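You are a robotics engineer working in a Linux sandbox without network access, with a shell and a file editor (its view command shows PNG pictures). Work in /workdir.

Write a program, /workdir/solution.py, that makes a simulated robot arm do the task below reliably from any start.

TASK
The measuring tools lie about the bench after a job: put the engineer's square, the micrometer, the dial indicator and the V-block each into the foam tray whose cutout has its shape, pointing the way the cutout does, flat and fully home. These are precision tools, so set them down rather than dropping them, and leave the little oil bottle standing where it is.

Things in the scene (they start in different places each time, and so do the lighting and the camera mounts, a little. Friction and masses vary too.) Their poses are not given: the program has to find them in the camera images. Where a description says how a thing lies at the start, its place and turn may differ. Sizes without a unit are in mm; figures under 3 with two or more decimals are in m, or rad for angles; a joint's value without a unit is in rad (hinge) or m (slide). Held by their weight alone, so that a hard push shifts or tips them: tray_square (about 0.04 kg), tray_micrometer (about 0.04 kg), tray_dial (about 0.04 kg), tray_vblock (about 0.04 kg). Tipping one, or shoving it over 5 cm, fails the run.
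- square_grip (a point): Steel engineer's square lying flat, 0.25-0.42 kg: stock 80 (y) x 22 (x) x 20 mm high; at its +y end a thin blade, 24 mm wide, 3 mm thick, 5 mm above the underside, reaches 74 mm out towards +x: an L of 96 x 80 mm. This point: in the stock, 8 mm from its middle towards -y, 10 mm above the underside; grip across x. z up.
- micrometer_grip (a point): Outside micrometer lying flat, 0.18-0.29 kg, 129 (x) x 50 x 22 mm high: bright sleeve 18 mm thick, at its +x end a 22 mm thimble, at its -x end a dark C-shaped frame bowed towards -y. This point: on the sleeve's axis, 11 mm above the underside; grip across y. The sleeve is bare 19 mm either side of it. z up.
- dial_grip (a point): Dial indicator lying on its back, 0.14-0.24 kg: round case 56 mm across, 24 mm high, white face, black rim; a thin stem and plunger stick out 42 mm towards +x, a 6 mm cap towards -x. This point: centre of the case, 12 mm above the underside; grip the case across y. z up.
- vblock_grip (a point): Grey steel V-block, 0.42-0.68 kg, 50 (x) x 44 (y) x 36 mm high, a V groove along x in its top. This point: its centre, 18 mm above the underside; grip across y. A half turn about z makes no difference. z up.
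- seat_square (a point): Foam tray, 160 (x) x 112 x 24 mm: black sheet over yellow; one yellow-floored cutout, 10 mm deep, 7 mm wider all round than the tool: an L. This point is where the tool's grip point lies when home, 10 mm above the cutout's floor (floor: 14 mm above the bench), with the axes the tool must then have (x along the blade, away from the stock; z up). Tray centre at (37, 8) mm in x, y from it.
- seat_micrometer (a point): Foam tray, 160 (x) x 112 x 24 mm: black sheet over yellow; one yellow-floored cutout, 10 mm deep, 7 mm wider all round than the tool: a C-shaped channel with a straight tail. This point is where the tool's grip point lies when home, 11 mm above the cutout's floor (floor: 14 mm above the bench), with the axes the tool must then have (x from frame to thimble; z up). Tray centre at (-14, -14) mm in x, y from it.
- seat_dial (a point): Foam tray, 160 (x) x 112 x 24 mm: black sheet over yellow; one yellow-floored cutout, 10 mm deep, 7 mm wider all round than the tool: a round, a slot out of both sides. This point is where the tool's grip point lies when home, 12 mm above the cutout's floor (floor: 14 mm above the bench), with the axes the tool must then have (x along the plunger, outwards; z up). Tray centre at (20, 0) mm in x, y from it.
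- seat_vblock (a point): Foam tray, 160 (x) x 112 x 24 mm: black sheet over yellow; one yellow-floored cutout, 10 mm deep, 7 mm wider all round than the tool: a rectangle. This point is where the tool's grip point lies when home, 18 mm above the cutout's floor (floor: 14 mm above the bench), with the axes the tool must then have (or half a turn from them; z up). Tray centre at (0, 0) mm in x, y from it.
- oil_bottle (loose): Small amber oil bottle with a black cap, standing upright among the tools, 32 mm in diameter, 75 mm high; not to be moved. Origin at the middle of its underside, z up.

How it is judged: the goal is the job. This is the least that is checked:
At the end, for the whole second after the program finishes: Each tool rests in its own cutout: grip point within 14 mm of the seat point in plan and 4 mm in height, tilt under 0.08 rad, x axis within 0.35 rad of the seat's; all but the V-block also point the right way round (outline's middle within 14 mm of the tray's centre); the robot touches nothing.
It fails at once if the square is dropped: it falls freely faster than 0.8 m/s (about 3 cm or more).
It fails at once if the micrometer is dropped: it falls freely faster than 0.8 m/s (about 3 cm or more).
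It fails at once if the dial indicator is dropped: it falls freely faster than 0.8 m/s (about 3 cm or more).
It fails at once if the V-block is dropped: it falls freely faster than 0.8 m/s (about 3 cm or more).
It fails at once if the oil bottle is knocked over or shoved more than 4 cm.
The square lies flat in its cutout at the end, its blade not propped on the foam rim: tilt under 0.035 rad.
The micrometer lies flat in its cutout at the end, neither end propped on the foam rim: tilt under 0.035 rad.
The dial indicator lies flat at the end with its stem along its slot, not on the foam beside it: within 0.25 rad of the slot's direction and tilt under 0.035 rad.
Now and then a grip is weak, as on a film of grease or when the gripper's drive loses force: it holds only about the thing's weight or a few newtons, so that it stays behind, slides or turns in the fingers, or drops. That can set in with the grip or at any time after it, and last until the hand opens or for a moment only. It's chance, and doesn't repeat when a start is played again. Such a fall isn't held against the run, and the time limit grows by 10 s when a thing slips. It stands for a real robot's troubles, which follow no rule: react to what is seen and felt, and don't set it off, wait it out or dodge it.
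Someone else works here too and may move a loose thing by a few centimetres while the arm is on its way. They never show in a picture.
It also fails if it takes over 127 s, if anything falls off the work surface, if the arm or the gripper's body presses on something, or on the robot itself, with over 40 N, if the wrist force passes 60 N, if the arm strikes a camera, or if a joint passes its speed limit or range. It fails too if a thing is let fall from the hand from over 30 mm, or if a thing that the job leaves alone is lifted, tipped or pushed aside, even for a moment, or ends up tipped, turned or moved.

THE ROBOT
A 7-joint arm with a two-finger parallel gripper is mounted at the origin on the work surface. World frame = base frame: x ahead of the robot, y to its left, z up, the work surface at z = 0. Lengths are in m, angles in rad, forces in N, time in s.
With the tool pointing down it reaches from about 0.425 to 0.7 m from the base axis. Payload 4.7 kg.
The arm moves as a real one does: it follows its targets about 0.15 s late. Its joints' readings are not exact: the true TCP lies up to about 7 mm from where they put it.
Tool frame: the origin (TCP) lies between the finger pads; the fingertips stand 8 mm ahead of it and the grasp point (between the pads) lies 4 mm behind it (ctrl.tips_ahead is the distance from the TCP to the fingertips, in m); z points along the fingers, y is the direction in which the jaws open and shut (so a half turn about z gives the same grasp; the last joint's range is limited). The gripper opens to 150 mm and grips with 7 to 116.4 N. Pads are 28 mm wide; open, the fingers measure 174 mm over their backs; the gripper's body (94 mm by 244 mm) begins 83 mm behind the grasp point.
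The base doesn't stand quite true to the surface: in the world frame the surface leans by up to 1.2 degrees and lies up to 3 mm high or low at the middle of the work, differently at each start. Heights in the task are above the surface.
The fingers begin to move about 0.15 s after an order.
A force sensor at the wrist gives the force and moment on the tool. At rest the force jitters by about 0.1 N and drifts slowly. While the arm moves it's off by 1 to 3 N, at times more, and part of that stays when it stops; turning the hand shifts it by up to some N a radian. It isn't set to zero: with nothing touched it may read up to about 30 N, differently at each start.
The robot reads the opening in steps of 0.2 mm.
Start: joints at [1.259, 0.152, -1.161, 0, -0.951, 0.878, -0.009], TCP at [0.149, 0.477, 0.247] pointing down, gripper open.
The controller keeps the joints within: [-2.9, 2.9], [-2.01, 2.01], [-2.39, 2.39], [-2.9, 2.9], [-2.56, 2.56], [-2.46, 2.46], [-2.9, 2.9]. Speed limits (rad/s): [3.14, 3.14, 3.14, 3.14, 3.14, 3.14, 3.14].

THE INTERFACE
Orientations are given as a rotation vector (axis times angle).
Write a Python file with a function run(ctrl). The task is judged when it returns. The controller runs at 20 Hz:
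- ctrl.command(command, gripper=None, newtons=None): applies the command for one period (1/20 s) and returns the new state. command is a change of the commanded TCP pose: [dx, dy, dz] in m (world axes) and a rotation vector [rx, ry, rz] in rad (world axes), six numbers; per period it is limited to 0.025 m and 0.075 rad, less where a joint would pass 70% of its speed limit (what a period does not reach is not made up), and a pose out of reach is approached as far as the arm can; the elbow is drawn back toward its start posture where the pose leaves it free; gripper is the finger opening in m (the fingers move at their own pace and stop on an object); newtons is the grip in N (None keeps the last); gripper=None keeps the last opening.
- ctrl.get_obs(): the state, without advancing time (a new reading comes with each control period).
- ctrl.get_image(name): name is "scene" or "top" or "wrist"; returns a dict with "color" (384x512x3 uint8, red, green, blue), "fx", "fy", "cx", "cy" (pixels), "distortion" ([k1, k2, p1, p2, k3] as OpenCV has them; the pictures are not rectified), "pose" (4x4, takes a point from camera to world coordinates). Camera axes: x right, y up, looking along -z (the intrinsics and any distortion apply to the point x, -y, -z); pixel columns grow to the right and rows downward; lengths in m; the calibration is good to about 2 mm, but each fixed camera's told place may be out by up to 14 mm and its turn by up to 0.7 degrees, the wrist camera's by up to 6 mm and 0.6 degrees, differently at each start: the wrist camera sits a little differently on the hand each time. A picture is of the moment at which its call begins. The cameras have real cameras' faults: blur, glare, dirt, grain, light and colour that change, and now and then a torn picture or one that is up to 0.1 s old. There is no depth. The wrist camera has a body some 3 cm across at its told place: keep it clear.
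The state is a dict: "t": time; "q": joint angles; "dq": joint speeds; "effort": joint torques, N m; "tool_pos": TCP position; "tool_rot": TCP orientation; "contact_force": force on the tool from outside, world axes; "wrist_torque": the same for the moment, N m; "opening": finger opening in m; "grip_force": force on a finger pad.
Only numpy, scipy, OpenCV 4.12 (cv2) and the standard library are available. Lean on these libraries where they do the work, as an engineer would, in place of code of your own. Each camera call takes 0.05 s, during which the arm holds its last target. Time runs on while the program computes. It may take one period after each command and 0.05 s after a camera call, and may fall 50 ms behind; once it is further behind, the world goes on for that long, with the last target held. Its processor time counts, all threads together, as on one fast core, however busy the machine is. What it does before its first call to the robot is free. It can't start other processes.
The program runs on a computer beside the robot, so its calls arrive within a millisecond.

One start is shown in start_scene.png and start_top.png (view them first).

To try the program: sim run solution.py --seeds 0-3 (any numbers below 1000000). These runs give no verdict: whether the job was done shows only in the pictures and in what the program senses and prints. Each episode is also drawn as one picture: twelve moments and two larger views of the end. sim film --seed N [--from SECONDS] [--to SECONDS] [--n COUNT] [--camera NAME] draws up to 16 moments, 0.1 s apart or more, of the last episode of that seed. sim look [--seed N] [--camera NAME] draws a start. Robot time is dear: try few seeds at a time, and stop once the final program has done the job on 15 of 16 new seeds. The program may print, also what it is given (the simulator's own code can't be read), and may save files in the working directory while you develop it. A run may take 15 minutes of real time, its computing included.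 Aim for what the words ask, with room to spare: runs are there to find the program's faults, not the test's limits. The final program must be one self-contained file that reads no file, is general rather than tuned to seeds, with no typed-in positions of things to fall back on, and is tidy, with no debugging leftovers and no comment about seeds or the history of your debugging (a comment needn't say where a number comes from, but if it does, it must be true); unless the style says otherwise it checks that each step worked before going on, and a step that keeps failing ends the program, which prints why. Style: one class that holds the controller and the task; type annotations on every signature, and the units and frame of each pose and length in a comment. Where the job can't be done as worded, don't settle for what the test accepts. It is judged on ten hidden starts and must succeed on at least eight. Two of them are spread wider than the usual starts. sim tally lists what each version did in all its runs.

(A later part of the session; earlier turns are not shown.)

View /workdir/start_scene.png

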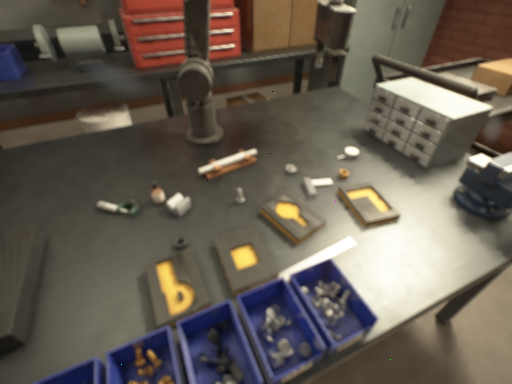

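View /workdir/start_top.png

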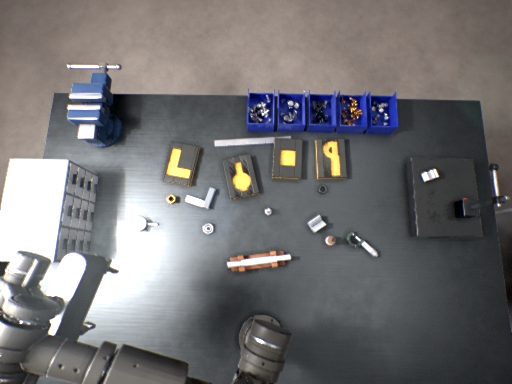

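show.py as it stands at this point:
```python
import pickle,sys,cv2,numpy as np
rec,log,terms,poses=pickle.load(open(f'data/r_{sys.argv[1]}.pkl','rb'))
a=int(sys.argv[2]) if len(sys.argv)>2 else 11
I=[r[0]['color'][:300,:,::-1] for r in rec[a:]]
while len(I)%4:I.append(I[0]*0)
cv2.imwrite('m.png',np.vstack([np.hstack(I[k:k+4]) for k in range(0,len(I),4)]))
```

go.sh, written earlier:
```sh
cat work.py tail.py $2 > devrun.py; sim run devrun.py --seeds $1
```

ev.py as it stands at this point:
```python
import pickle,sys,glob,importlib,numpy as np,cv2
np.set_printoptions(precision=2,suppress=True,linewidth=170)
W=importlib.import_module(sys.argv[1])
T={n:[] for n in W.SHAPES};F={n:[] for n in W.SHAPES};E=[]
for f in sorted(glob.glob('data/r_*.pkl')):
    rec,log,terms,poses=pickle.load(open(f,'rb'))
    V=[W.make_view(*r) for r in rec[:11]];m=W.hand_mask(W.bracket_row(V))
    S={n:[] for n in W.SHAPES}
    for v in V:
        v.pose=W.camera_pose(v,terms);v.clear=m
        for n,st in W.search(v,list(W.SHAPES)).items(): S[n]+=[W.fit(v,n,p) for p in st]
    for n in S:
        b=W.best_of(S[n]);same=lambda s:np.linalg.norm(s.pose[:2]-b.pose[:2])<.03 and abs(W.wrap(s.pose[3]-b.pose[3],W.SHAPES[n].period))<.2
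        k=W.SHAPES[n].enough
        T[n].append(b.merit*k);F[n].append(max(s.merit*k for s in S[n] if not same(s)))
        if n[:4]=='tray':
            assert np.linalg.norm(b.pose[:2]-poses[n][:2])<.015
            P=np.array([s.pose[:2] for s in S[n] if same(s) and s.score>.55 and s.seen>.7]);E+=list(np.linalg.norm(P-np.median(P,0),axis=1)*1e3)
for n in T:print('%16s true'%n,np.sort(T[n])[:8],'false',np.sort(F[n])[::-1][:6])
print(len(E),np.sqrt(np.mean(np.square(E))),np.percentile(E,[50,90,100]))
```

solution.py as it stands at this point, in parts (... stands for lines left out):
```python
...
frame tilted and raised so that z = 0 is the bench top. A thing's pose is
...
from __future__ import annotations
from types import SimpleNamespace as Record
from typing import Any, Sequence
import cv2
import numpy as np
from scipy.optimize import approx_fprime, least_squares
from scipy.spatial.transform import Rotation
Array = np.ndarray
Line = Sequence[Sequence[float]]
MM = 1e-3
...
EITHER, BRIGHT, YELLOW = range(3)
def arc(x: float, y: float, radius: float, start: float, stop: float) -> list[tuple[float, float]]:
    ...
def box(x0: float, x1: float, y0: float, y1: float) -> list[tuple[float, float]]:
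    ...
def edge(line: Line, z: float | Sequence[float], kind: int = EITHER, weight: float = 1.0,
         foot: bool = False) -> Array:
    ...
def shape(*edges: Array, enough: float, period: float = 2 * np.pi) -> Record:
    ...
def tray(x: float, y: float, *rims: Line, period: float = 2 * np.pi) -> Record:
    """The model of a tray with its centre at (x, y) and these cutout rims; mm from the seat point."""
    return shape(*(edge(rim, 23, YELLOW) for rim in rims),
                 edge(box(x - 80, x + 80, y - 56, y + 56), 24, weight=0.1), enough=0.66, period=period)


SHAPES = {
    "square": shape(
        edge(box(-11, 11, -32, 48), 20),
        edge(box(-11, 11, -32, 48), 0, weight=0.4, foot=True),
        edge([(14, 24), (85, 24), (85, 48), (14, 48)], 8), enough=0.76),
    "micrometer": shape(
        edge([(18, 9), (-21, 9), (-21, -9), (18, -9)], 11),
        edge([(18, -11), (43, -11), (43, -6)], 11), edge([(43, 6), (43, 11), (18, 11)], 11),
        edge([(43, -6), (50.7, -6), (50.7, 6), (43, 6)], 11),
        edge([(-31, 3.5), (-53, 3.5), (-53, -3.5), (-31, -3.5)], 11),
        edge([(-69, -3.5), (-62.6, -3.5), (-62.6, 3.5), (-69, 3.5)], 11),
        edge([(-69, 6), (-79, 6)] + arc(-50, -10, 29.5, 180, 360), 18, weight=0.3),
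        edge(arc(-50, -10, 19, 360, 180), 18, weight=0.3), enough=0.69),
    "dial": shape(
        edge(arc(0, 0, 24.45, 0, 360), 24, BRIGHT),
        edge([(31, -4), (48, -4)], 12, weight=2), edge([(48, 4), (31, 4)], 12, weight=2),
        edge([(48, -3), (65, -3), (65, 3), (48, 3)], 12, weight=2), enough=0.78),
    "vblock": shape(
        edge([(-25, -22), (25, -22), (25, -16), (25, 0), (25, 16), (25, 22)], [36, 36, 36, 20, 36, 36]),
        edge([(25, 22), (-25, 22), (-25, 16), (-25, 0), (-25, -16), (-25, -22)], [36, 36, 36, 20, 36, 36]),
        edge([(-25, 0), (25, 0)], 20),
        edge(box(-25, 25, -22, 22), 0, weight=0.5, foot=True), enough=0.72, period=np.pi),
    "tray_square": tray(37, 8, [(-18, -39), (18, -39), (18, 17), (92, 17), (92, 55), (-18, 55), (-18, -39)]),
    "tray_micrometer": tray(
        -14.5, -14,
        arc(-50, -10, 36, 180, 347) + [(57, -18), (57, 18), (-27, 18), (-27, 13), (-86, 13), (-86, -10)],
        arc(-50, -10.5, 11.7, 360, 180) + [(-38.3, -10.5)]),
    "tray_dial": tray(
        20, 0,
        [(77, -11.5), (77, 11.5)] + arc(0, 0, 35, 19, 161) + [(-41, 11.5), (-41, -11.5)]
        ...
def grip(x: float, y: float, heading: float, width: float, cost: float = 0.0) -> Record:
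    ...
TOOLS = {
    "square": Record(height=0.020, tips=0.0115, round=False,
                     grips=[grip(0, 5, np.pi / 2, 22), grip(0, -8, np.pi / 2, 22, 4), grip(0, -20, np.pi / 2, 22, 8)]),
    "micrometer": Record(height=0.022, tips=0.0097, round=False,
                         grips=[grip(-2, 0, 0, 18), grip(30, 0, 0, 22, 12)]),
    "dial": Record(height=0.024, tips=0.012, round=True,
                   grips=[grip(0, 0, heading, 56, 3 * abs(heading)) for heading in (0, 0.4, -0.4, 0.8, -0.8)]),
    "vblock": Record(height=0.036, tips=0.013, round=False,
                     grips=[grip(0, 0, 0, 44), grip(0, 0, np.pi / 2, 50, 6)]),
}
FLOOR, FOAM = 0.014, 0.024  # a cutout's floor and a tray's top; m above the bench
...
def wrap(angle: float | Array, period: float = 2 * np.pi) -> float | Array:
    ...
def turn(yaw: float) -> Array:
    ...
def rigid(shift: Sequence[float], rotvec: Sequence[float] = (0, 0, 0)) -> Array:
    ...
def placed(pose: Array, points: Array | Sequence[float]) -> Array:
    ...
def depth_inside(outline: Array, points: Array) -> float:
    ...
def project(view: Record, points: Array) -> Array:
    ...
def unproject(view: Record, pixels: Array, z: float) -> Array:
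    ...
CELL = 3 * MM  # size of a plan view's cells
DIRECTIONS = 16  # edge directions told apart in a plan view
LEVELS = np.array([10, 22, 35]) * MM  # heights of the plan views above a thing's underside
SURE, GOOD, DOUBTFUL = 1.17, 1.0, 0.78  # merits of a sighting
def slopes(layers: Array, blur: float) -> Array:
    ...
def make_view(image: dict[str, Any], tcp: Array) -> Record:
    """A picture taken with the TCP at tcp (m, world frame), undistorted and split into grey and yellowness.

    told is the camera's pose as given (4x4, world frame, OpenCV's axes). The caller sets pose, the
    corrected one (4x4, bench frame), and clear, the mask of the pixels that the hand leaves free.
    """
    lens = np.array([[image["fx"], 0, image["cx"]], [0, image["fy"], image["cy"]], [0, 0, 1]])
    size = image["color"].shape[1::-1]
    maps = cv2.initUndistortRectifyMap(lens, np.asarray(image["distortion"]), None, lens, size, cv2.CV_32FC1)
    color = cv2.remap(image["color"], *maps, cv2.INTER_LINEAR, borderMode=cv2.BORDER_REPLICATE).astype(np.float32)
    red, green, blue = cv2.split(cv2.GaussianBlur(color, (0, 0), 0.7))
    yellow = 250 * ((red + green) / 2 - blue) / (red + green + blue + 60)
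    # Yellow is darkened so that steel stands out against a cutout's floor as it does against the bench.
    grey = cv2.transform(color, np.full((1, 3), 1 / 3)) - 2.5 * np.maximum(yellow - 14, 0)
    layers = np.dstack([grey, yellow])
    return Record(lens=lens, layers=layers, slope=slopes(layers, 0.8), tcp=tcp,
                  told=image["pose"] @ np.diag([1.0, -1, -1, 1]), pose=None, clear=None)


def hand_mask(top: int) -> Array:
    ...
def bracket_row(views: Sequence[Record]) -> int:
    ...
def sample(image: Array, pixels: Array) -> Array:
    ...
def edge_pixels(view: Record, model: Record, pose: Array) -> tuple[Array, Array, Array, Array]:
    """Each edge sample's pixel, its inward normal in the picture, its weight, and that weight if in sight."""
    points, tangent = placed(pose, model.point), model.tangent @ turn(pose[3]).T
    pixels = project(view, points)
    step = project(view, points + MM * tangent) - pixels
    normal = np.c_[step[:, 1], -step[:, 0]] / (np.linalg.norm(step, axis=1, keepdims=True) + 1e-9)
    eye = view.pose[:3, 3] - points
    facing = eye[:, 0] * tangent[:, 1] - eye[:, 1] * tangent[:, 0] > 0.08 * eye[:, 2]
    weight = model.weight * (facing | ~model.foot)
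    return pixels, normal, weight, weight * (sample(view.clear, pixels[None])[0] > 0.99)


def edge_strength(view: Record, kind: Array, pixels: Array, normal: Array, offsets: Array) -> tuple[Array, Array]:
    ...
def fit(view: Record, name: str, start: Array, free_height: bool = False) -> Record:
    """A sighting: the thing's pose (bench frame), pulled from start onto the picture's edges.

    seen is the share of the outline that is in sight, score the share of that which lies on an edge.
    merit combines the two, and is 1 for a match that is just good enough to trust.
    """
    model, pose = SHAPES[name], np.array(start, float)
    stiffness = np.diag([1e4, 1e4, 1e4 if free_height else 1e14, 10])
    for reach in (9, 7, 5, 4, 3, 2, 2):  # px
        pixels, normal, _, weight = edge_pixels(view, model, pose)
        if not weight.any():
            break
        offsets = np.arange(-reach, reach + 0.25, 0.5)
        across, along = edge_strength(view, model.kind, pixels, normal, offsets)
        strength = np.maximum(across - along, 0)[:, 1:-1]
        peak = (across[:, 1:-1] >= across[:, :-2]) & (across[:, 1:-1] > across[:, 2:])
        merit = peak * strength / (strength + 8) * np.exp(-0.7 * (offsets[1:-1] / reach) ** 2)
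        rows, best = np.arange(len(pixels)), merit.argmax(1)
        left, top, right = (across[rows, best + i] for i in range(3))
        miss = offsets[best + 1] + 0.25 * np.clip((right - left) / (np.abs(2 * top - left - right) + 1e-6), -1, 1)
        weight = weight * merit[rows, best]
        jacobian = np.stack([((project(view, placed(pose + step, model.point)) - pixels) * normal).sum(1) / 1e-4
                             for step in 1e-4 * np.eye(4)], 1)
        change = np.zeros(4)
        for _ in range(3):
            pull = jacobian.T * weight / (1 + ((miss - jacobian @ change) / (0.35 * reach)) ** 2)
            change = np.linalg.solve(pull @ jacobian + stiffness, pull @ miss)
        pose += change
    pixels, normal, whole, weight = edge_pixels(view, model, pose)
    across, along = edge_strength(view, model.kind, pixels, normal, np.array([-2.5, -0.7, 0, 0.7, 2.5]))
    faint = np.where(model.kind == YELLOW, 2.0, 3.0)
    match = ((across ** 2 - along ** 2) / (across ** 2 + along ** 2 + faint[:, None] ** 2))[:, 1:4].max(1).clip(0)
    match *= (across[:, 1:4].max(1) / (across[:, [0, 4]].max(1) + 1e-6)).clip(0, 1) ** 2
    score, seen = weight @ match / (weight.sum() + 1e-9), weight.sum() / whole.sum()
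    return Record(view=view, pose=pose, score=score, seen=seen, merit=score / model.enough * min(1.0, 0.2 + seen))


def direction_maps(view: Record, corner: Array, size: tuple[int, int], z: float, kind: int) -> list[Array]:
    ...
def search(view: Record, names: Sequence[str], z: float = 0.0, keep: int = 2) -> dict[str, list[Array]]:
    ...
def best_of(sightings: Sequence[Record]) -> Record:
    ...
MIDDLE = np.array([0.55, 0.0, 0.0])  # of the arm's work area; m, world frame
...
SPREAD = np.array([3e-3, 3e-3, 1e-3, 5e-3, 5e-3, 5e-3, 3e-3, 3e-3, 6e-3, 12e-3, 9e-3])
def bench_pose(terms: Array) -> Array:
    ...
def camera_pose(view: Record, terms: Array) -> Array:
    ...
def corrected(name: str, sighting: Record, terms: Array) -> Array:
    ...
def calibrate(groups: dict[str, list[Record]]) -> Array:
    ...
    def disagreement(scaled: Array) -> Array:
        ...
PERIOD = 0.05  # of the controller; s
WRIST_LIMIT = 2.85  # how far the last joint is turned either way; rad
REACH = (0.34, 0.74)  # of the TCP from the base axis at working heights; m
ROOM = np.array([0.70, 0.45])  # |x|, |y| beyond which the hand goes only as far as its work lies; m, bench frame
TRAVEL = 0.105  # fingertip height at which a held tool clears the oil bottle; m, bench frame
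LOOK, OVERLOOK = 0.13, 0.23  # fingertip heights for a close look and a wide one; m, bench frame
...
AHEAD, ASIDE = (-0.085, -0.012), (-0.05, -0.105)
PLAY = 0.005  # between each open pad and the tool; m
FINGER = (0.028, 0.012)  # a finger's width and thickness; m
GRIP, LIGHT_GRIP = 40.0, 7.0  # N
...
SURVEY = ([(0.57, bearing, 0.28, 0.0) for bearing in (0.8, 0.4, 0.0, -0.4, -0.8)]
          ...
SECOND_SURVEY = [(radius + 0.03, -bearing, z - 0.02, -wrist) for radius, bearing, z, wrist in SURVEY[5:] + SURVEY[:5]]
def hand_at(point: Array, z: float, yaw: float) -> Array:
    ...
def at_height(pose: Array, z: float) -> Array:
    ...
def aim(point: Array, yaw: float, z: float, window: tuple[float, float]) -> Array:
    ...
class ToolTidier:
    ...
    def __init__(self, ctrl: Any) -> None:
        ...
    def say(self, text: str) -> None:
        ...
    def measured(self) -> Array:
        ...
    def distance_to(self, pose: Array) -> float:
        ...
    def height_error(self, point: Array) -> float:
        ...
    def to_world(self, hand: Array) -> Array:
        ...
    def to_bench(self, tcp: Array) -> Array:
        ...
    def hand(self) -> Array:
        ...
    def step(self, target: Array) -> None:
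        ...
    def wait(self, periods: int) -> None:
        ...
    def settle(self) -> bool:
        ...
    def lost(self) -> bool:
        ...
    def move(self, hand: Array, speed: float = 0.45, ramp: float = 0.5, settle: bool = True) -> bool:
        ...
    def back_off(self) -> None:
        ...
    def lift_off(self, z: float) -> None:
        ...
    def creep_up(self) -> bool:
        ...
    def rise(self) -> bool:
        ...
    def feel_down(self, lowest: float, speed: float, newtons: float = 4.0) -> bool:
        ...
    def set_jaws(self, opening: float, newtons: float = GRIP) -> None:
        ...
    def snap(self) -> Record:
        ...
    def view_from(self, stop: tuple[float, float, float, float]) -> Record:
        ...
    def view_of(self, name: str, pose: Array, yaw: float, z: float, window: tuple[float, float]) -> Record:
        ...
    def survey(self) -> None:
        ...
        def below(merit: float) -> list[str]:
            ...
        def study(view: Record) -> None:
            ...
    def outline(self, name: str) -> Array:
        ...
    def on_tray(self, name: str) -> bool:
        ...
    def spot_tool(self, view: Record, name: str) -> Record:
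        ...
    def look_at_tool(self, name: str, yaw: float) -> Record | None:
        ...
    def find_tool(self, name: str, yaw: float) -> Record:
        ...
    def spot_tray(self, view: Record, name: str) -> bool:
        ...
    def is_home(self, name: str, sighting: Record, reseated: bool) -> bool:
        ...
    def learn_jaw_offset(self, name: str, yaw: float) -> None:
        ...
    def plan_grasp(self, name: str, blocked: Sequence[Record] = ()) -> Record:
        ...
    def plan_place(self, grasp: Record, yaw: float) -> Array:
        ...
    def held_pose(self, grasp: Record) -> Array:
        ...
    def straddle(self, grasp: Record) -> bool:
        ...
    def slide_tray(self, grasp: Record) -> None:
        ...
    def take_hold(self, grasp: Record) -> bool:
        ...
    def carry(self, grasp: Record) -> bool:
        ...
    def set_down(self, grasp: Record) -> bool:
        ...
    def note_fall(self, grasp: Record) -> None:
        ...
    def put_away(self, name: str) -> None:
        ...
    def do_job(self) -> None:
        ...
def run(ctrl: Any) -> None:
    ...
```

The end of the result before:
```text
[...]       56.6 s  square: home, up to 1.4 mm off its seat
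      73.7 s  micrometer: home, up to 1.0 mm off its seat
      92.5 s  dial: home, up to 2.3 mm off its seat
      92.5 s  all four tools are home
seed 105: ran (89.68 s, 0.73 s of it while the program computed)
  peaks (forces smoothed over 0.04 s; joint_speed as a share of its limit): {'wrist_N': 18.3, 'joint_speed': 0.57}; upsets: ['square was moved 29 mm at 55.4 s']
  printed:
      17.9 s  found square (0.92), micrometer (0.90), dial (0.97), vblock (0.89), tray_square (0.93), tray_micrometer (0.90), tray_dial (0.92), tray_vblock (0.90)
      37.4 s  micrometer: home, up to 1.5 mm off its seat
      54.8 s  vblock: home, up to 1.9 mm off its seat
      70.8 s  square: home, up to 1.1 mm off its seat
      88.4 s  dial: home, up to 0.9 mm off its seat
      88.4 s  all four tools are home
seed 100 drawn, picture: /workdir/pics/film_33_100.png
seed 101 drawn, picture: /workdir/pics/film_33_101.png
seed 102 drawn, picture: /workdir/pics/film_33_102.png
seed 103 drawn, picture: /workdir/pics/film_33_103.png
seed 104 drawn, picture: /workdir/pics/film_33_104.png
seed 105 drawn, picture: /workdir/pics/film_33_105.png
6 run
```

```bash
cd /workdir; cat > only.py <<'E'

def _job(self): self.survey()
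ToolTidier.do_job=_job
E
bash go.sh 102 only.py | tee o.txt; k=$(grep key o.txt | awk '{print $2}'); python3 show.py $k 0; python3 -c "
import cv2,numpy as np
I=cv2.imread('m.png');cv2.imwrite('m.png',I[:1200])
cv2.imwrite('m2.png',np.vstack([np.hstack([cv2.imread(f'pics/film_33_{s}.png')[675:] for s in p]) for p in [(100,101),(102,103),(104,105)]]))"
```

View /workdir/m.png

View /workdir/m2.png

```text
seed 102: ran (45.43 s, 3.28 s of it while the program computed)
  peaks (forces smoothed over 0.04 s; joint_speed as a share of its limit): {'wrist_N': 9.76, 'joint_speed': 0.57}
  printed:
    key 617119
      44.1 s  found square (0.83), micrometer (0.86), dial (0.93), vblock (0.90), tray_square (0.62), tray_micrometer (0.64), tray_dial (0.79), tray_vblock (0.69)
    terms [ 0.1  2.8 -0.1  0.3 -2.2  0.6  0.5 -3.3 -8.9 12.   4.9] touch []
seed 102 drawn, picture: /workdir/pics/film_34_102.png
1 run
```

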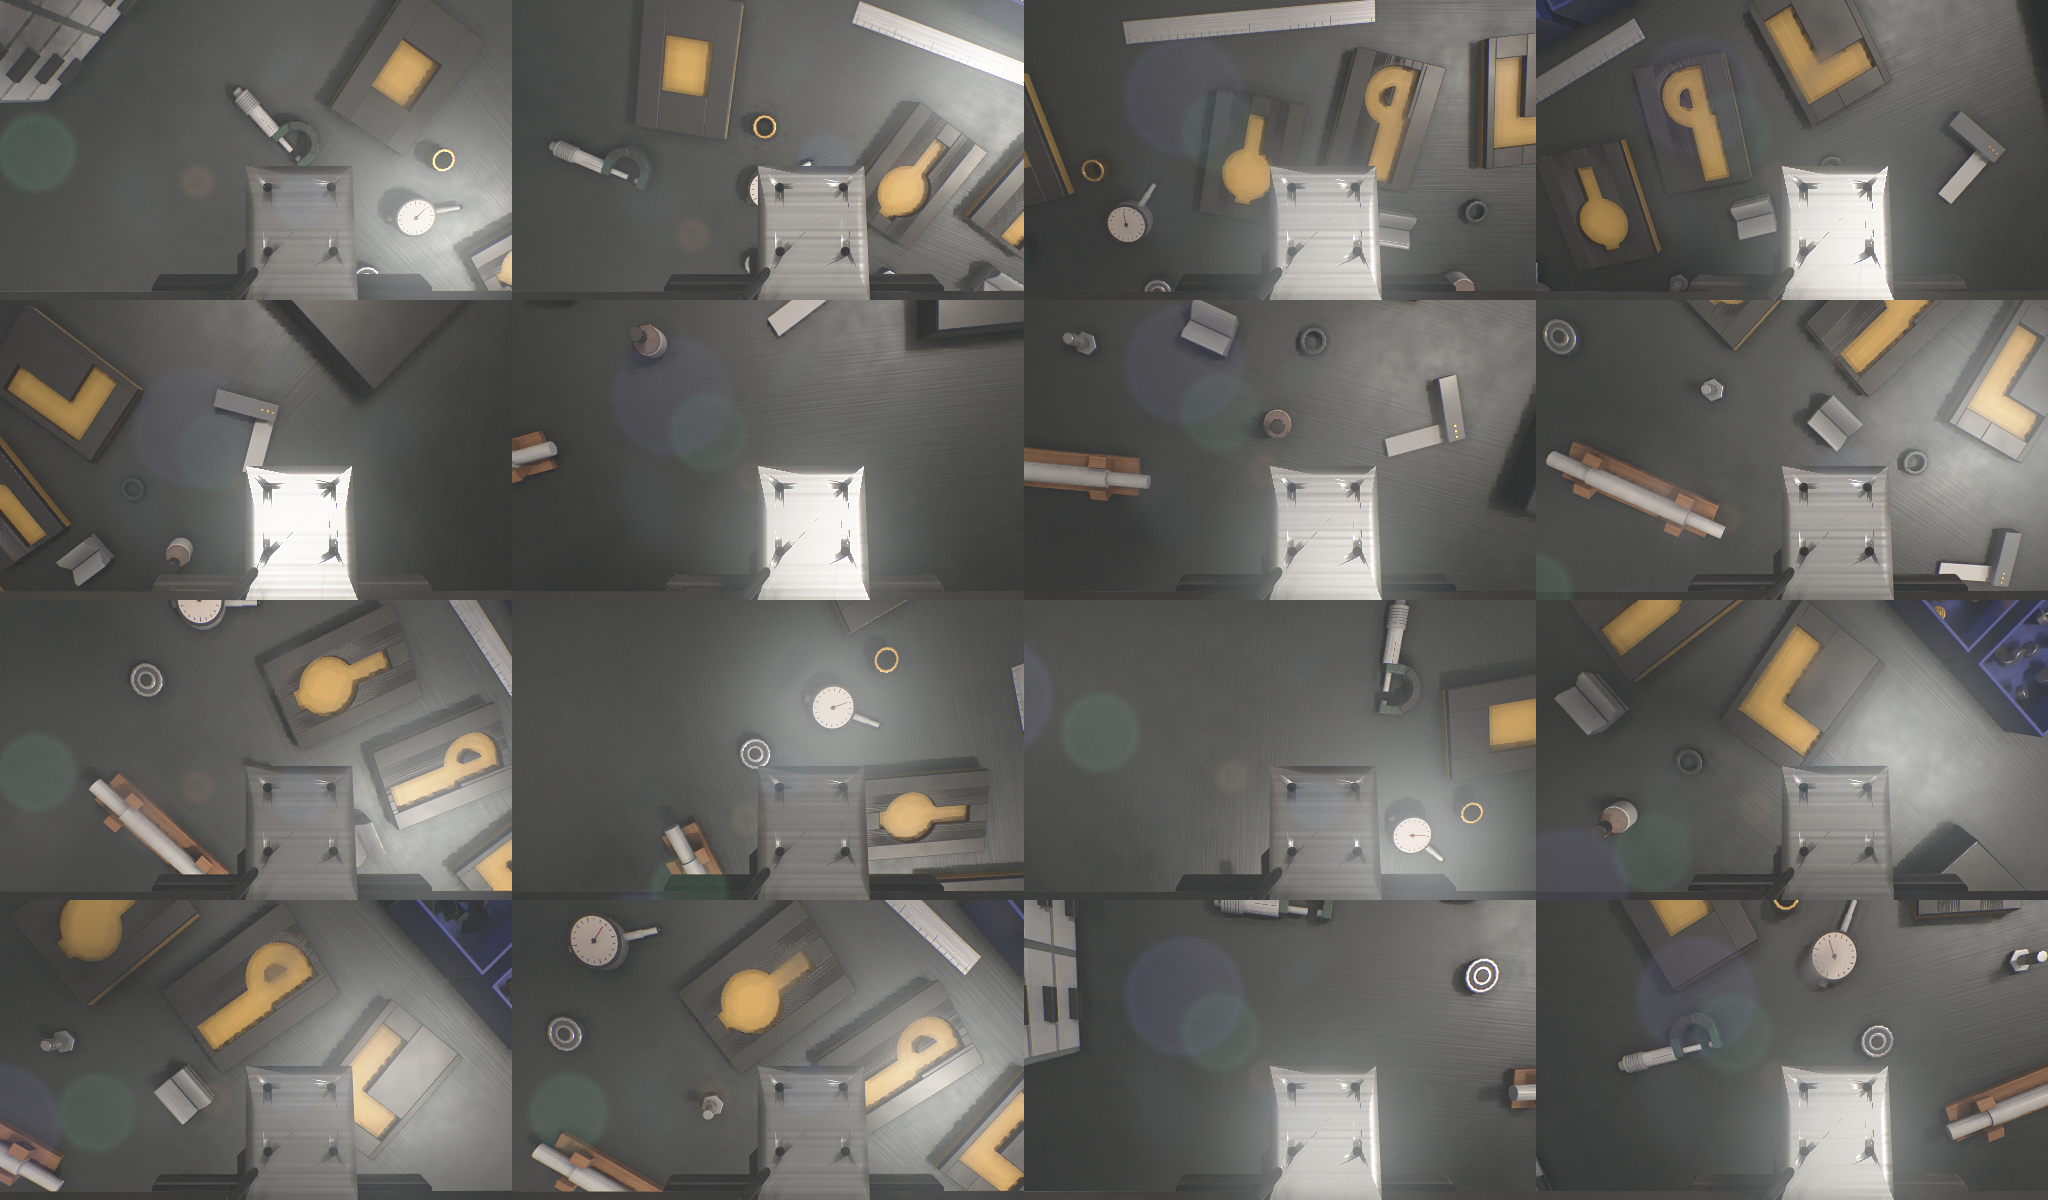

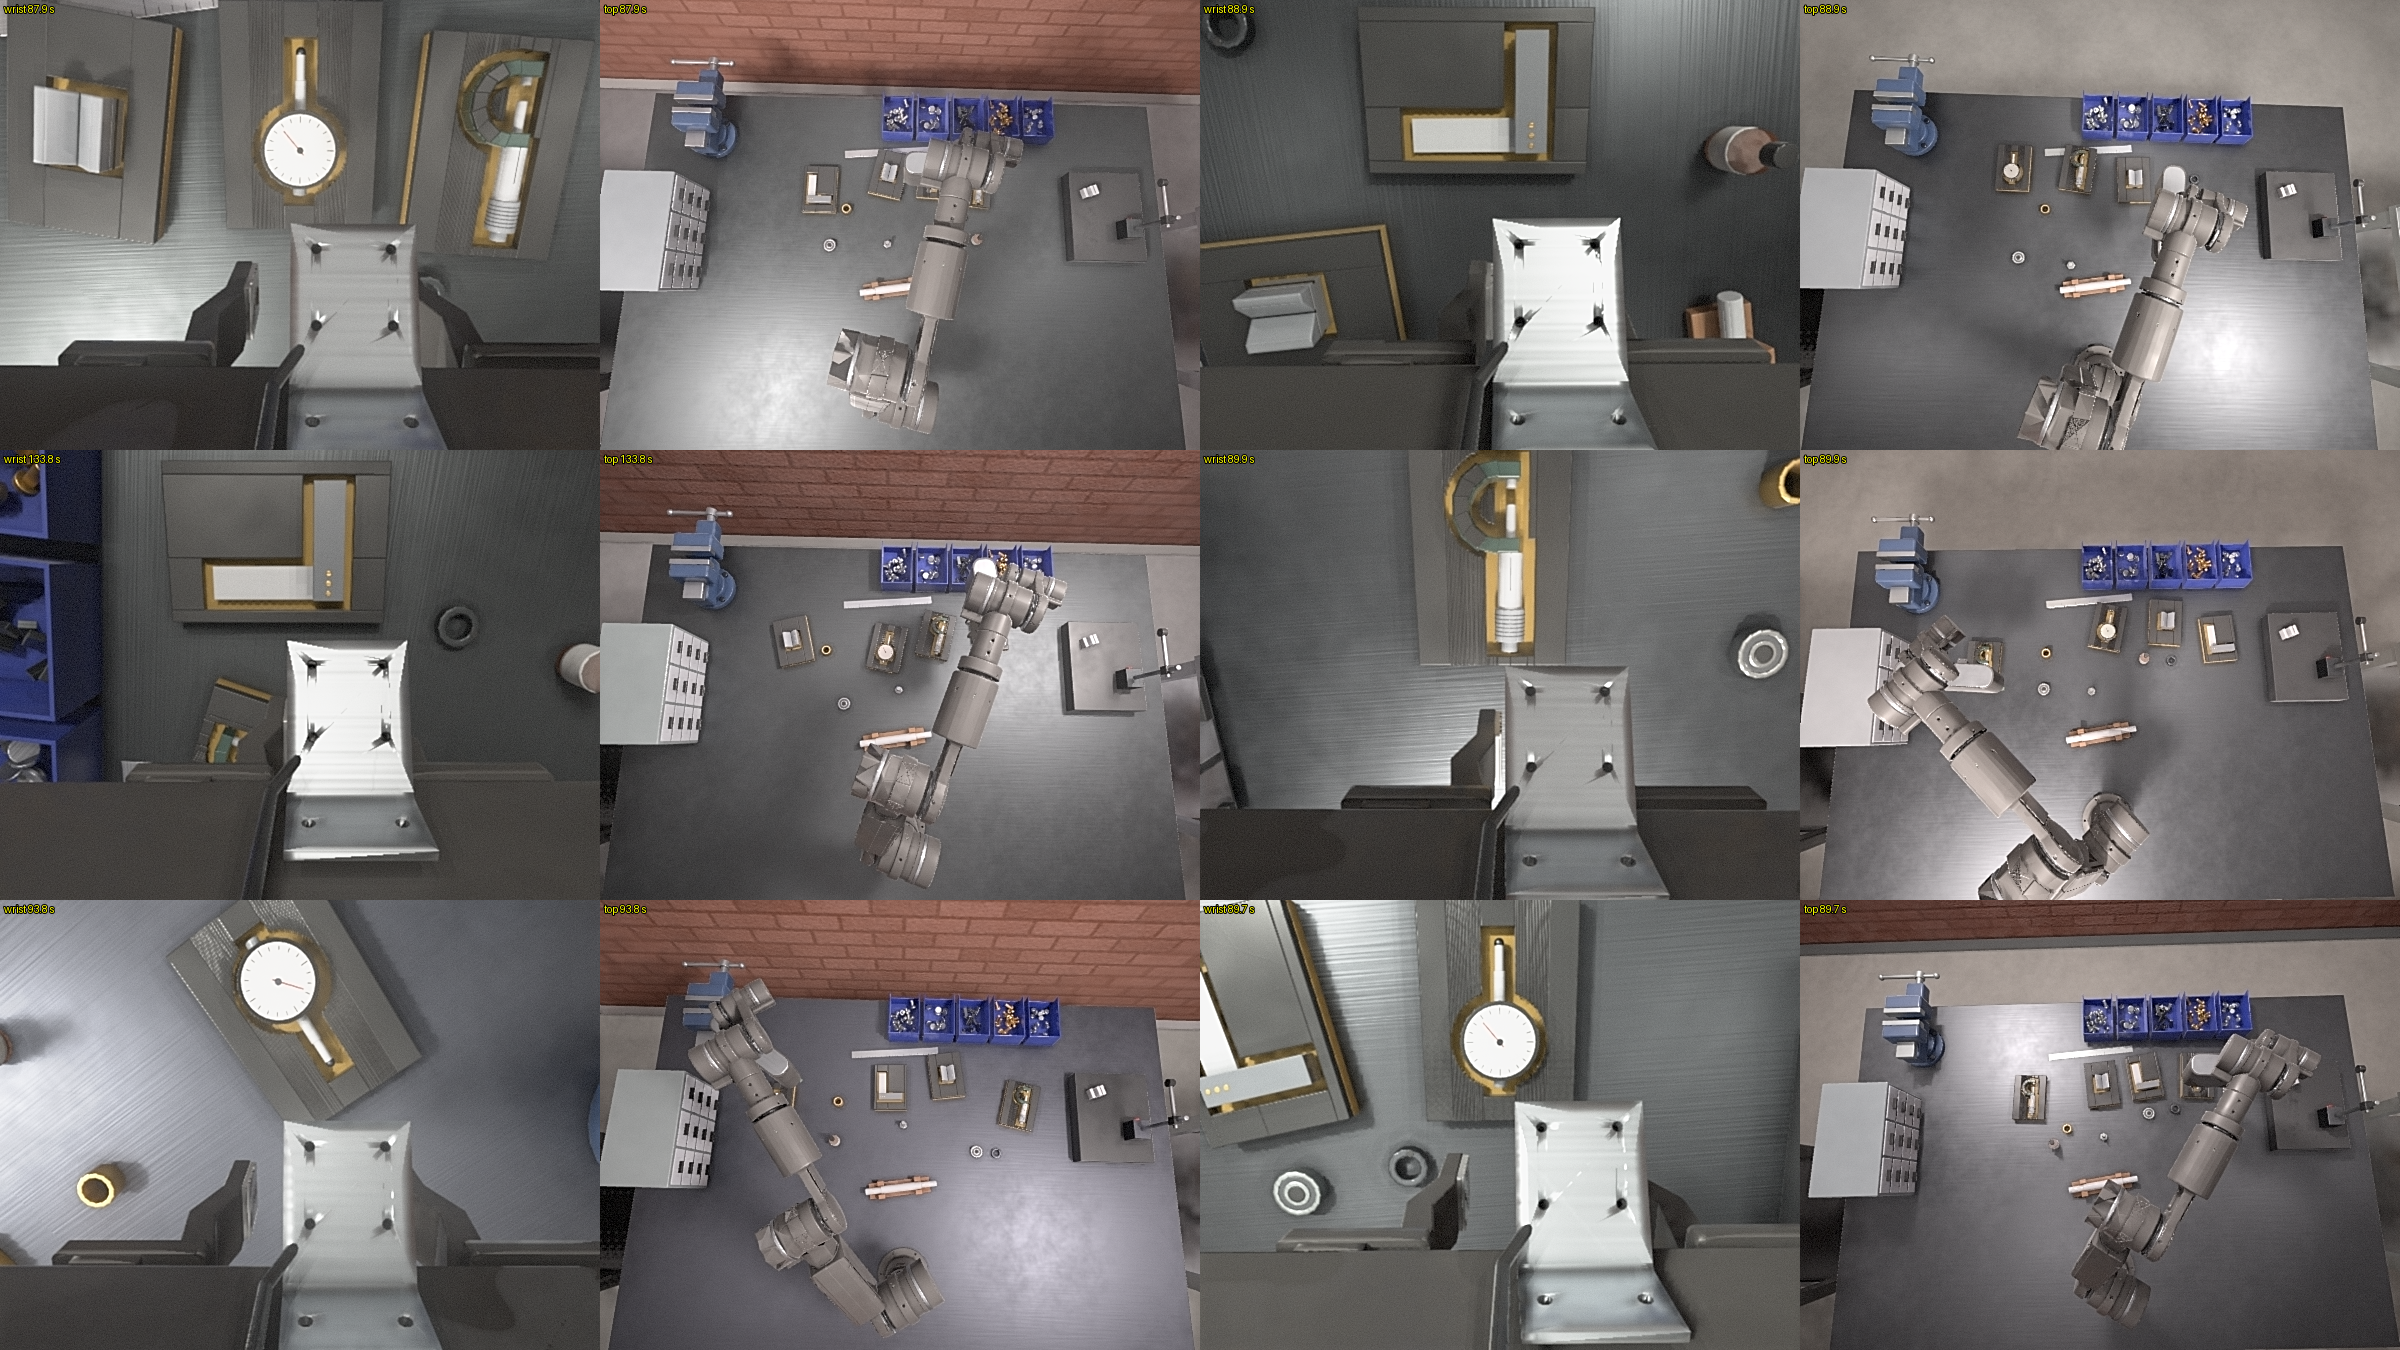

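```bash
cd /workdir; python3 - <<'E'
s=open('work.py').read()
def rep(s,a,b):
    assert s.count(a)==1,(a,s.count(a)); return s.replace(a,b)
old=s[s.index("    points, tangent = placed(pose, model.point), model.tangent"):s.index("    return pixels, normal, weight, weight *")]
new='''    points, tangent = placed(pose, model.point), model.tangent @ turn(pose[3]).T
    eye = view.pose[:3, 3] - points
    outside = (eye[:, 0] * tangent[:, 1] - eye[:, 1] * tangent[:, 0]) / eye[:, 2]
    # Where a cutout's dark wall is in sight, the yellow ends at its foot rather than at the rim.
    points[(model.kind == YELLOW) & (outside < 0), 2] -= FOAM - FLOOR
    pixels = project(view, points)
    step = project(view, points + MM * tangent) - pixels
    normal = np.c_[step[:, 1], -step[:, 0]] / (np.linalg.norm(step, axis=1, keepdims=True) + 1e-9)
    weight = model.weight * ((outside > 0.08) | ~model.foot)
'''
c=rep(s,old,new)
c=rep(c,"edge(rim, 23, YELLOW)","edge(rim, 24, YELLOW)")
c=rep(c,'''((project(view, placed(pose + step, model.point)) - pixels) * normal).sum(1) / 1e-4
''','''((project(view, placed(pose + step, model.point)) - base) * normal).sum(1) / 1e-4
''')
c=rep(c,"        jacobian = np.stack(","        base = project(view, placed(pose, model.point))\n        jacobian = np.stack(")
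open('vC.py','w').write(c)
b=rep(c,"    layers = np.dstack([grey, yellow])","    layers = np.dstack([grey, 0.5 * ((red + green) / 2 - blue)])")
open('vB.py','w').write(b)
s=open('ev.py').read()
s=s.replace("assert np.linalg.norm(b.pose[:2]-poses[n][:2])<.015","if np.linalg.norm(b.pose[:2]-poses[n][:2])>.015:print('moved?',f,n)")
s=s.replace("list(W.SHAPES)","NS").replace("for n in W.SHAPES","for n in NS").replace("T={","NS=[n for n in W.SHAPES if 'tray' in n or len(sys.argv)>2]\nT={")
open('ev.py','w').write(s)
E
for v in work vB vC; do python3 ev.py $v > o_$v.txt & done; wait; tail -n 20 o_work.txt o_vB.txt o_vC.txt
```

```text
==> o_work.txt <==
moved? data/r_000478.pkl tray_square
moved? data/r_237100.pkl tray_dial
moved? data/r_862379.pkl tray_micrometer
moved? data/r_862379.pkl tray_vblock
     tray_square true [0.78 0.83 0.84 0.86 0.87 0.89 0.9  0.9 ] false [0.59 0.57 0.53 0.52 0.51 0.5 ]
 tray_micrometer true [0.79 0.84 0.85 0.88 0.9  0.9  0.9  0.91] false [0.52 0.5  0.5  0.49 0.45 0.43]
       tray_dial true [0.79 0.82 0.83 0.87 0.88 0.88 0.89 0.89] false [0.7  0.68 0.67 0.66 0.66 0.56]
     tray_vblock true [0.79 0.84 0.87 0.88 0.88 0.88 0.88 0.89] false [0.61 0.56 0.55 0.51 0.5  0.5 ]
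147 1.6783926222082866 [ 0.42  1.44 16.82]

==> o_vB.txt <==
moved? data/r_000478.pkl tray_square
moved? data/r_237100.pkl tray_dial
moved? data/r_862379.pkl tray_micrometer
moved? data/r_862379.pkl tray_vblock
     tray_square true [0.8  0.81 0.82 0.82 0.84 0.86 0.88 0.88] false [0.55 0.55 0.52 0.5  0.48 0.48]
 tray_micrometer true [0.79 0.79 0.82 0.82 0.84 0.88 0.89 0.89] false [0.48 0.46 0.45 0.45 0.45 0.44]
       tray_dial true [0.77 0.8  0.82 0.82 0.83 0.84 0.85 0.85] false [0.68 0.65 0.64 0.63 0.6  0.55]
     tray_vblock true [0.8  0.81 0.82 0.83 0.84 0.85 0.85 0.85] false [0.55 0.54 0.53 0.52 0.52 0.51]
153 1.550177677986647 [ 0.48  1.36 16.55]

==> o_vC.txt <==
moved? data/r_000478.pkl tray_square
moved? data/r_237100.pkl tray_dial
moved? data/r_862379.pkl tray_micrometer
moved? data/r_862379.pkl tray_vblock
     tray_square true [0.75 0.8  0.85 0.85 0.87 0.88 0.89 0.89] false [0.59 0.57 0.54 0.53 0.51 0.5 ]
 tray_micrometer true [0.82 0.83 0.85 0.86 0.87 0.87 0.88 0.88] false [0.46 0.43 0.42 0.42 0.41 0.4 ]
       tray_dial true [0.77 0.78 0.79 0.8  0.84 0.84 0.86 0.86] false [0.65 0.64 0.63 0.62 0.61 0.57]
     tray_vblock true [0.84 0.84 0.84 0.84 0.85 0.86 0.87 0.87] false [0.62 0.61 0.56 0.53 0.51 0.49]
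154 1.6015680166010082 [ 0.68  1.44 16.9 ]
```

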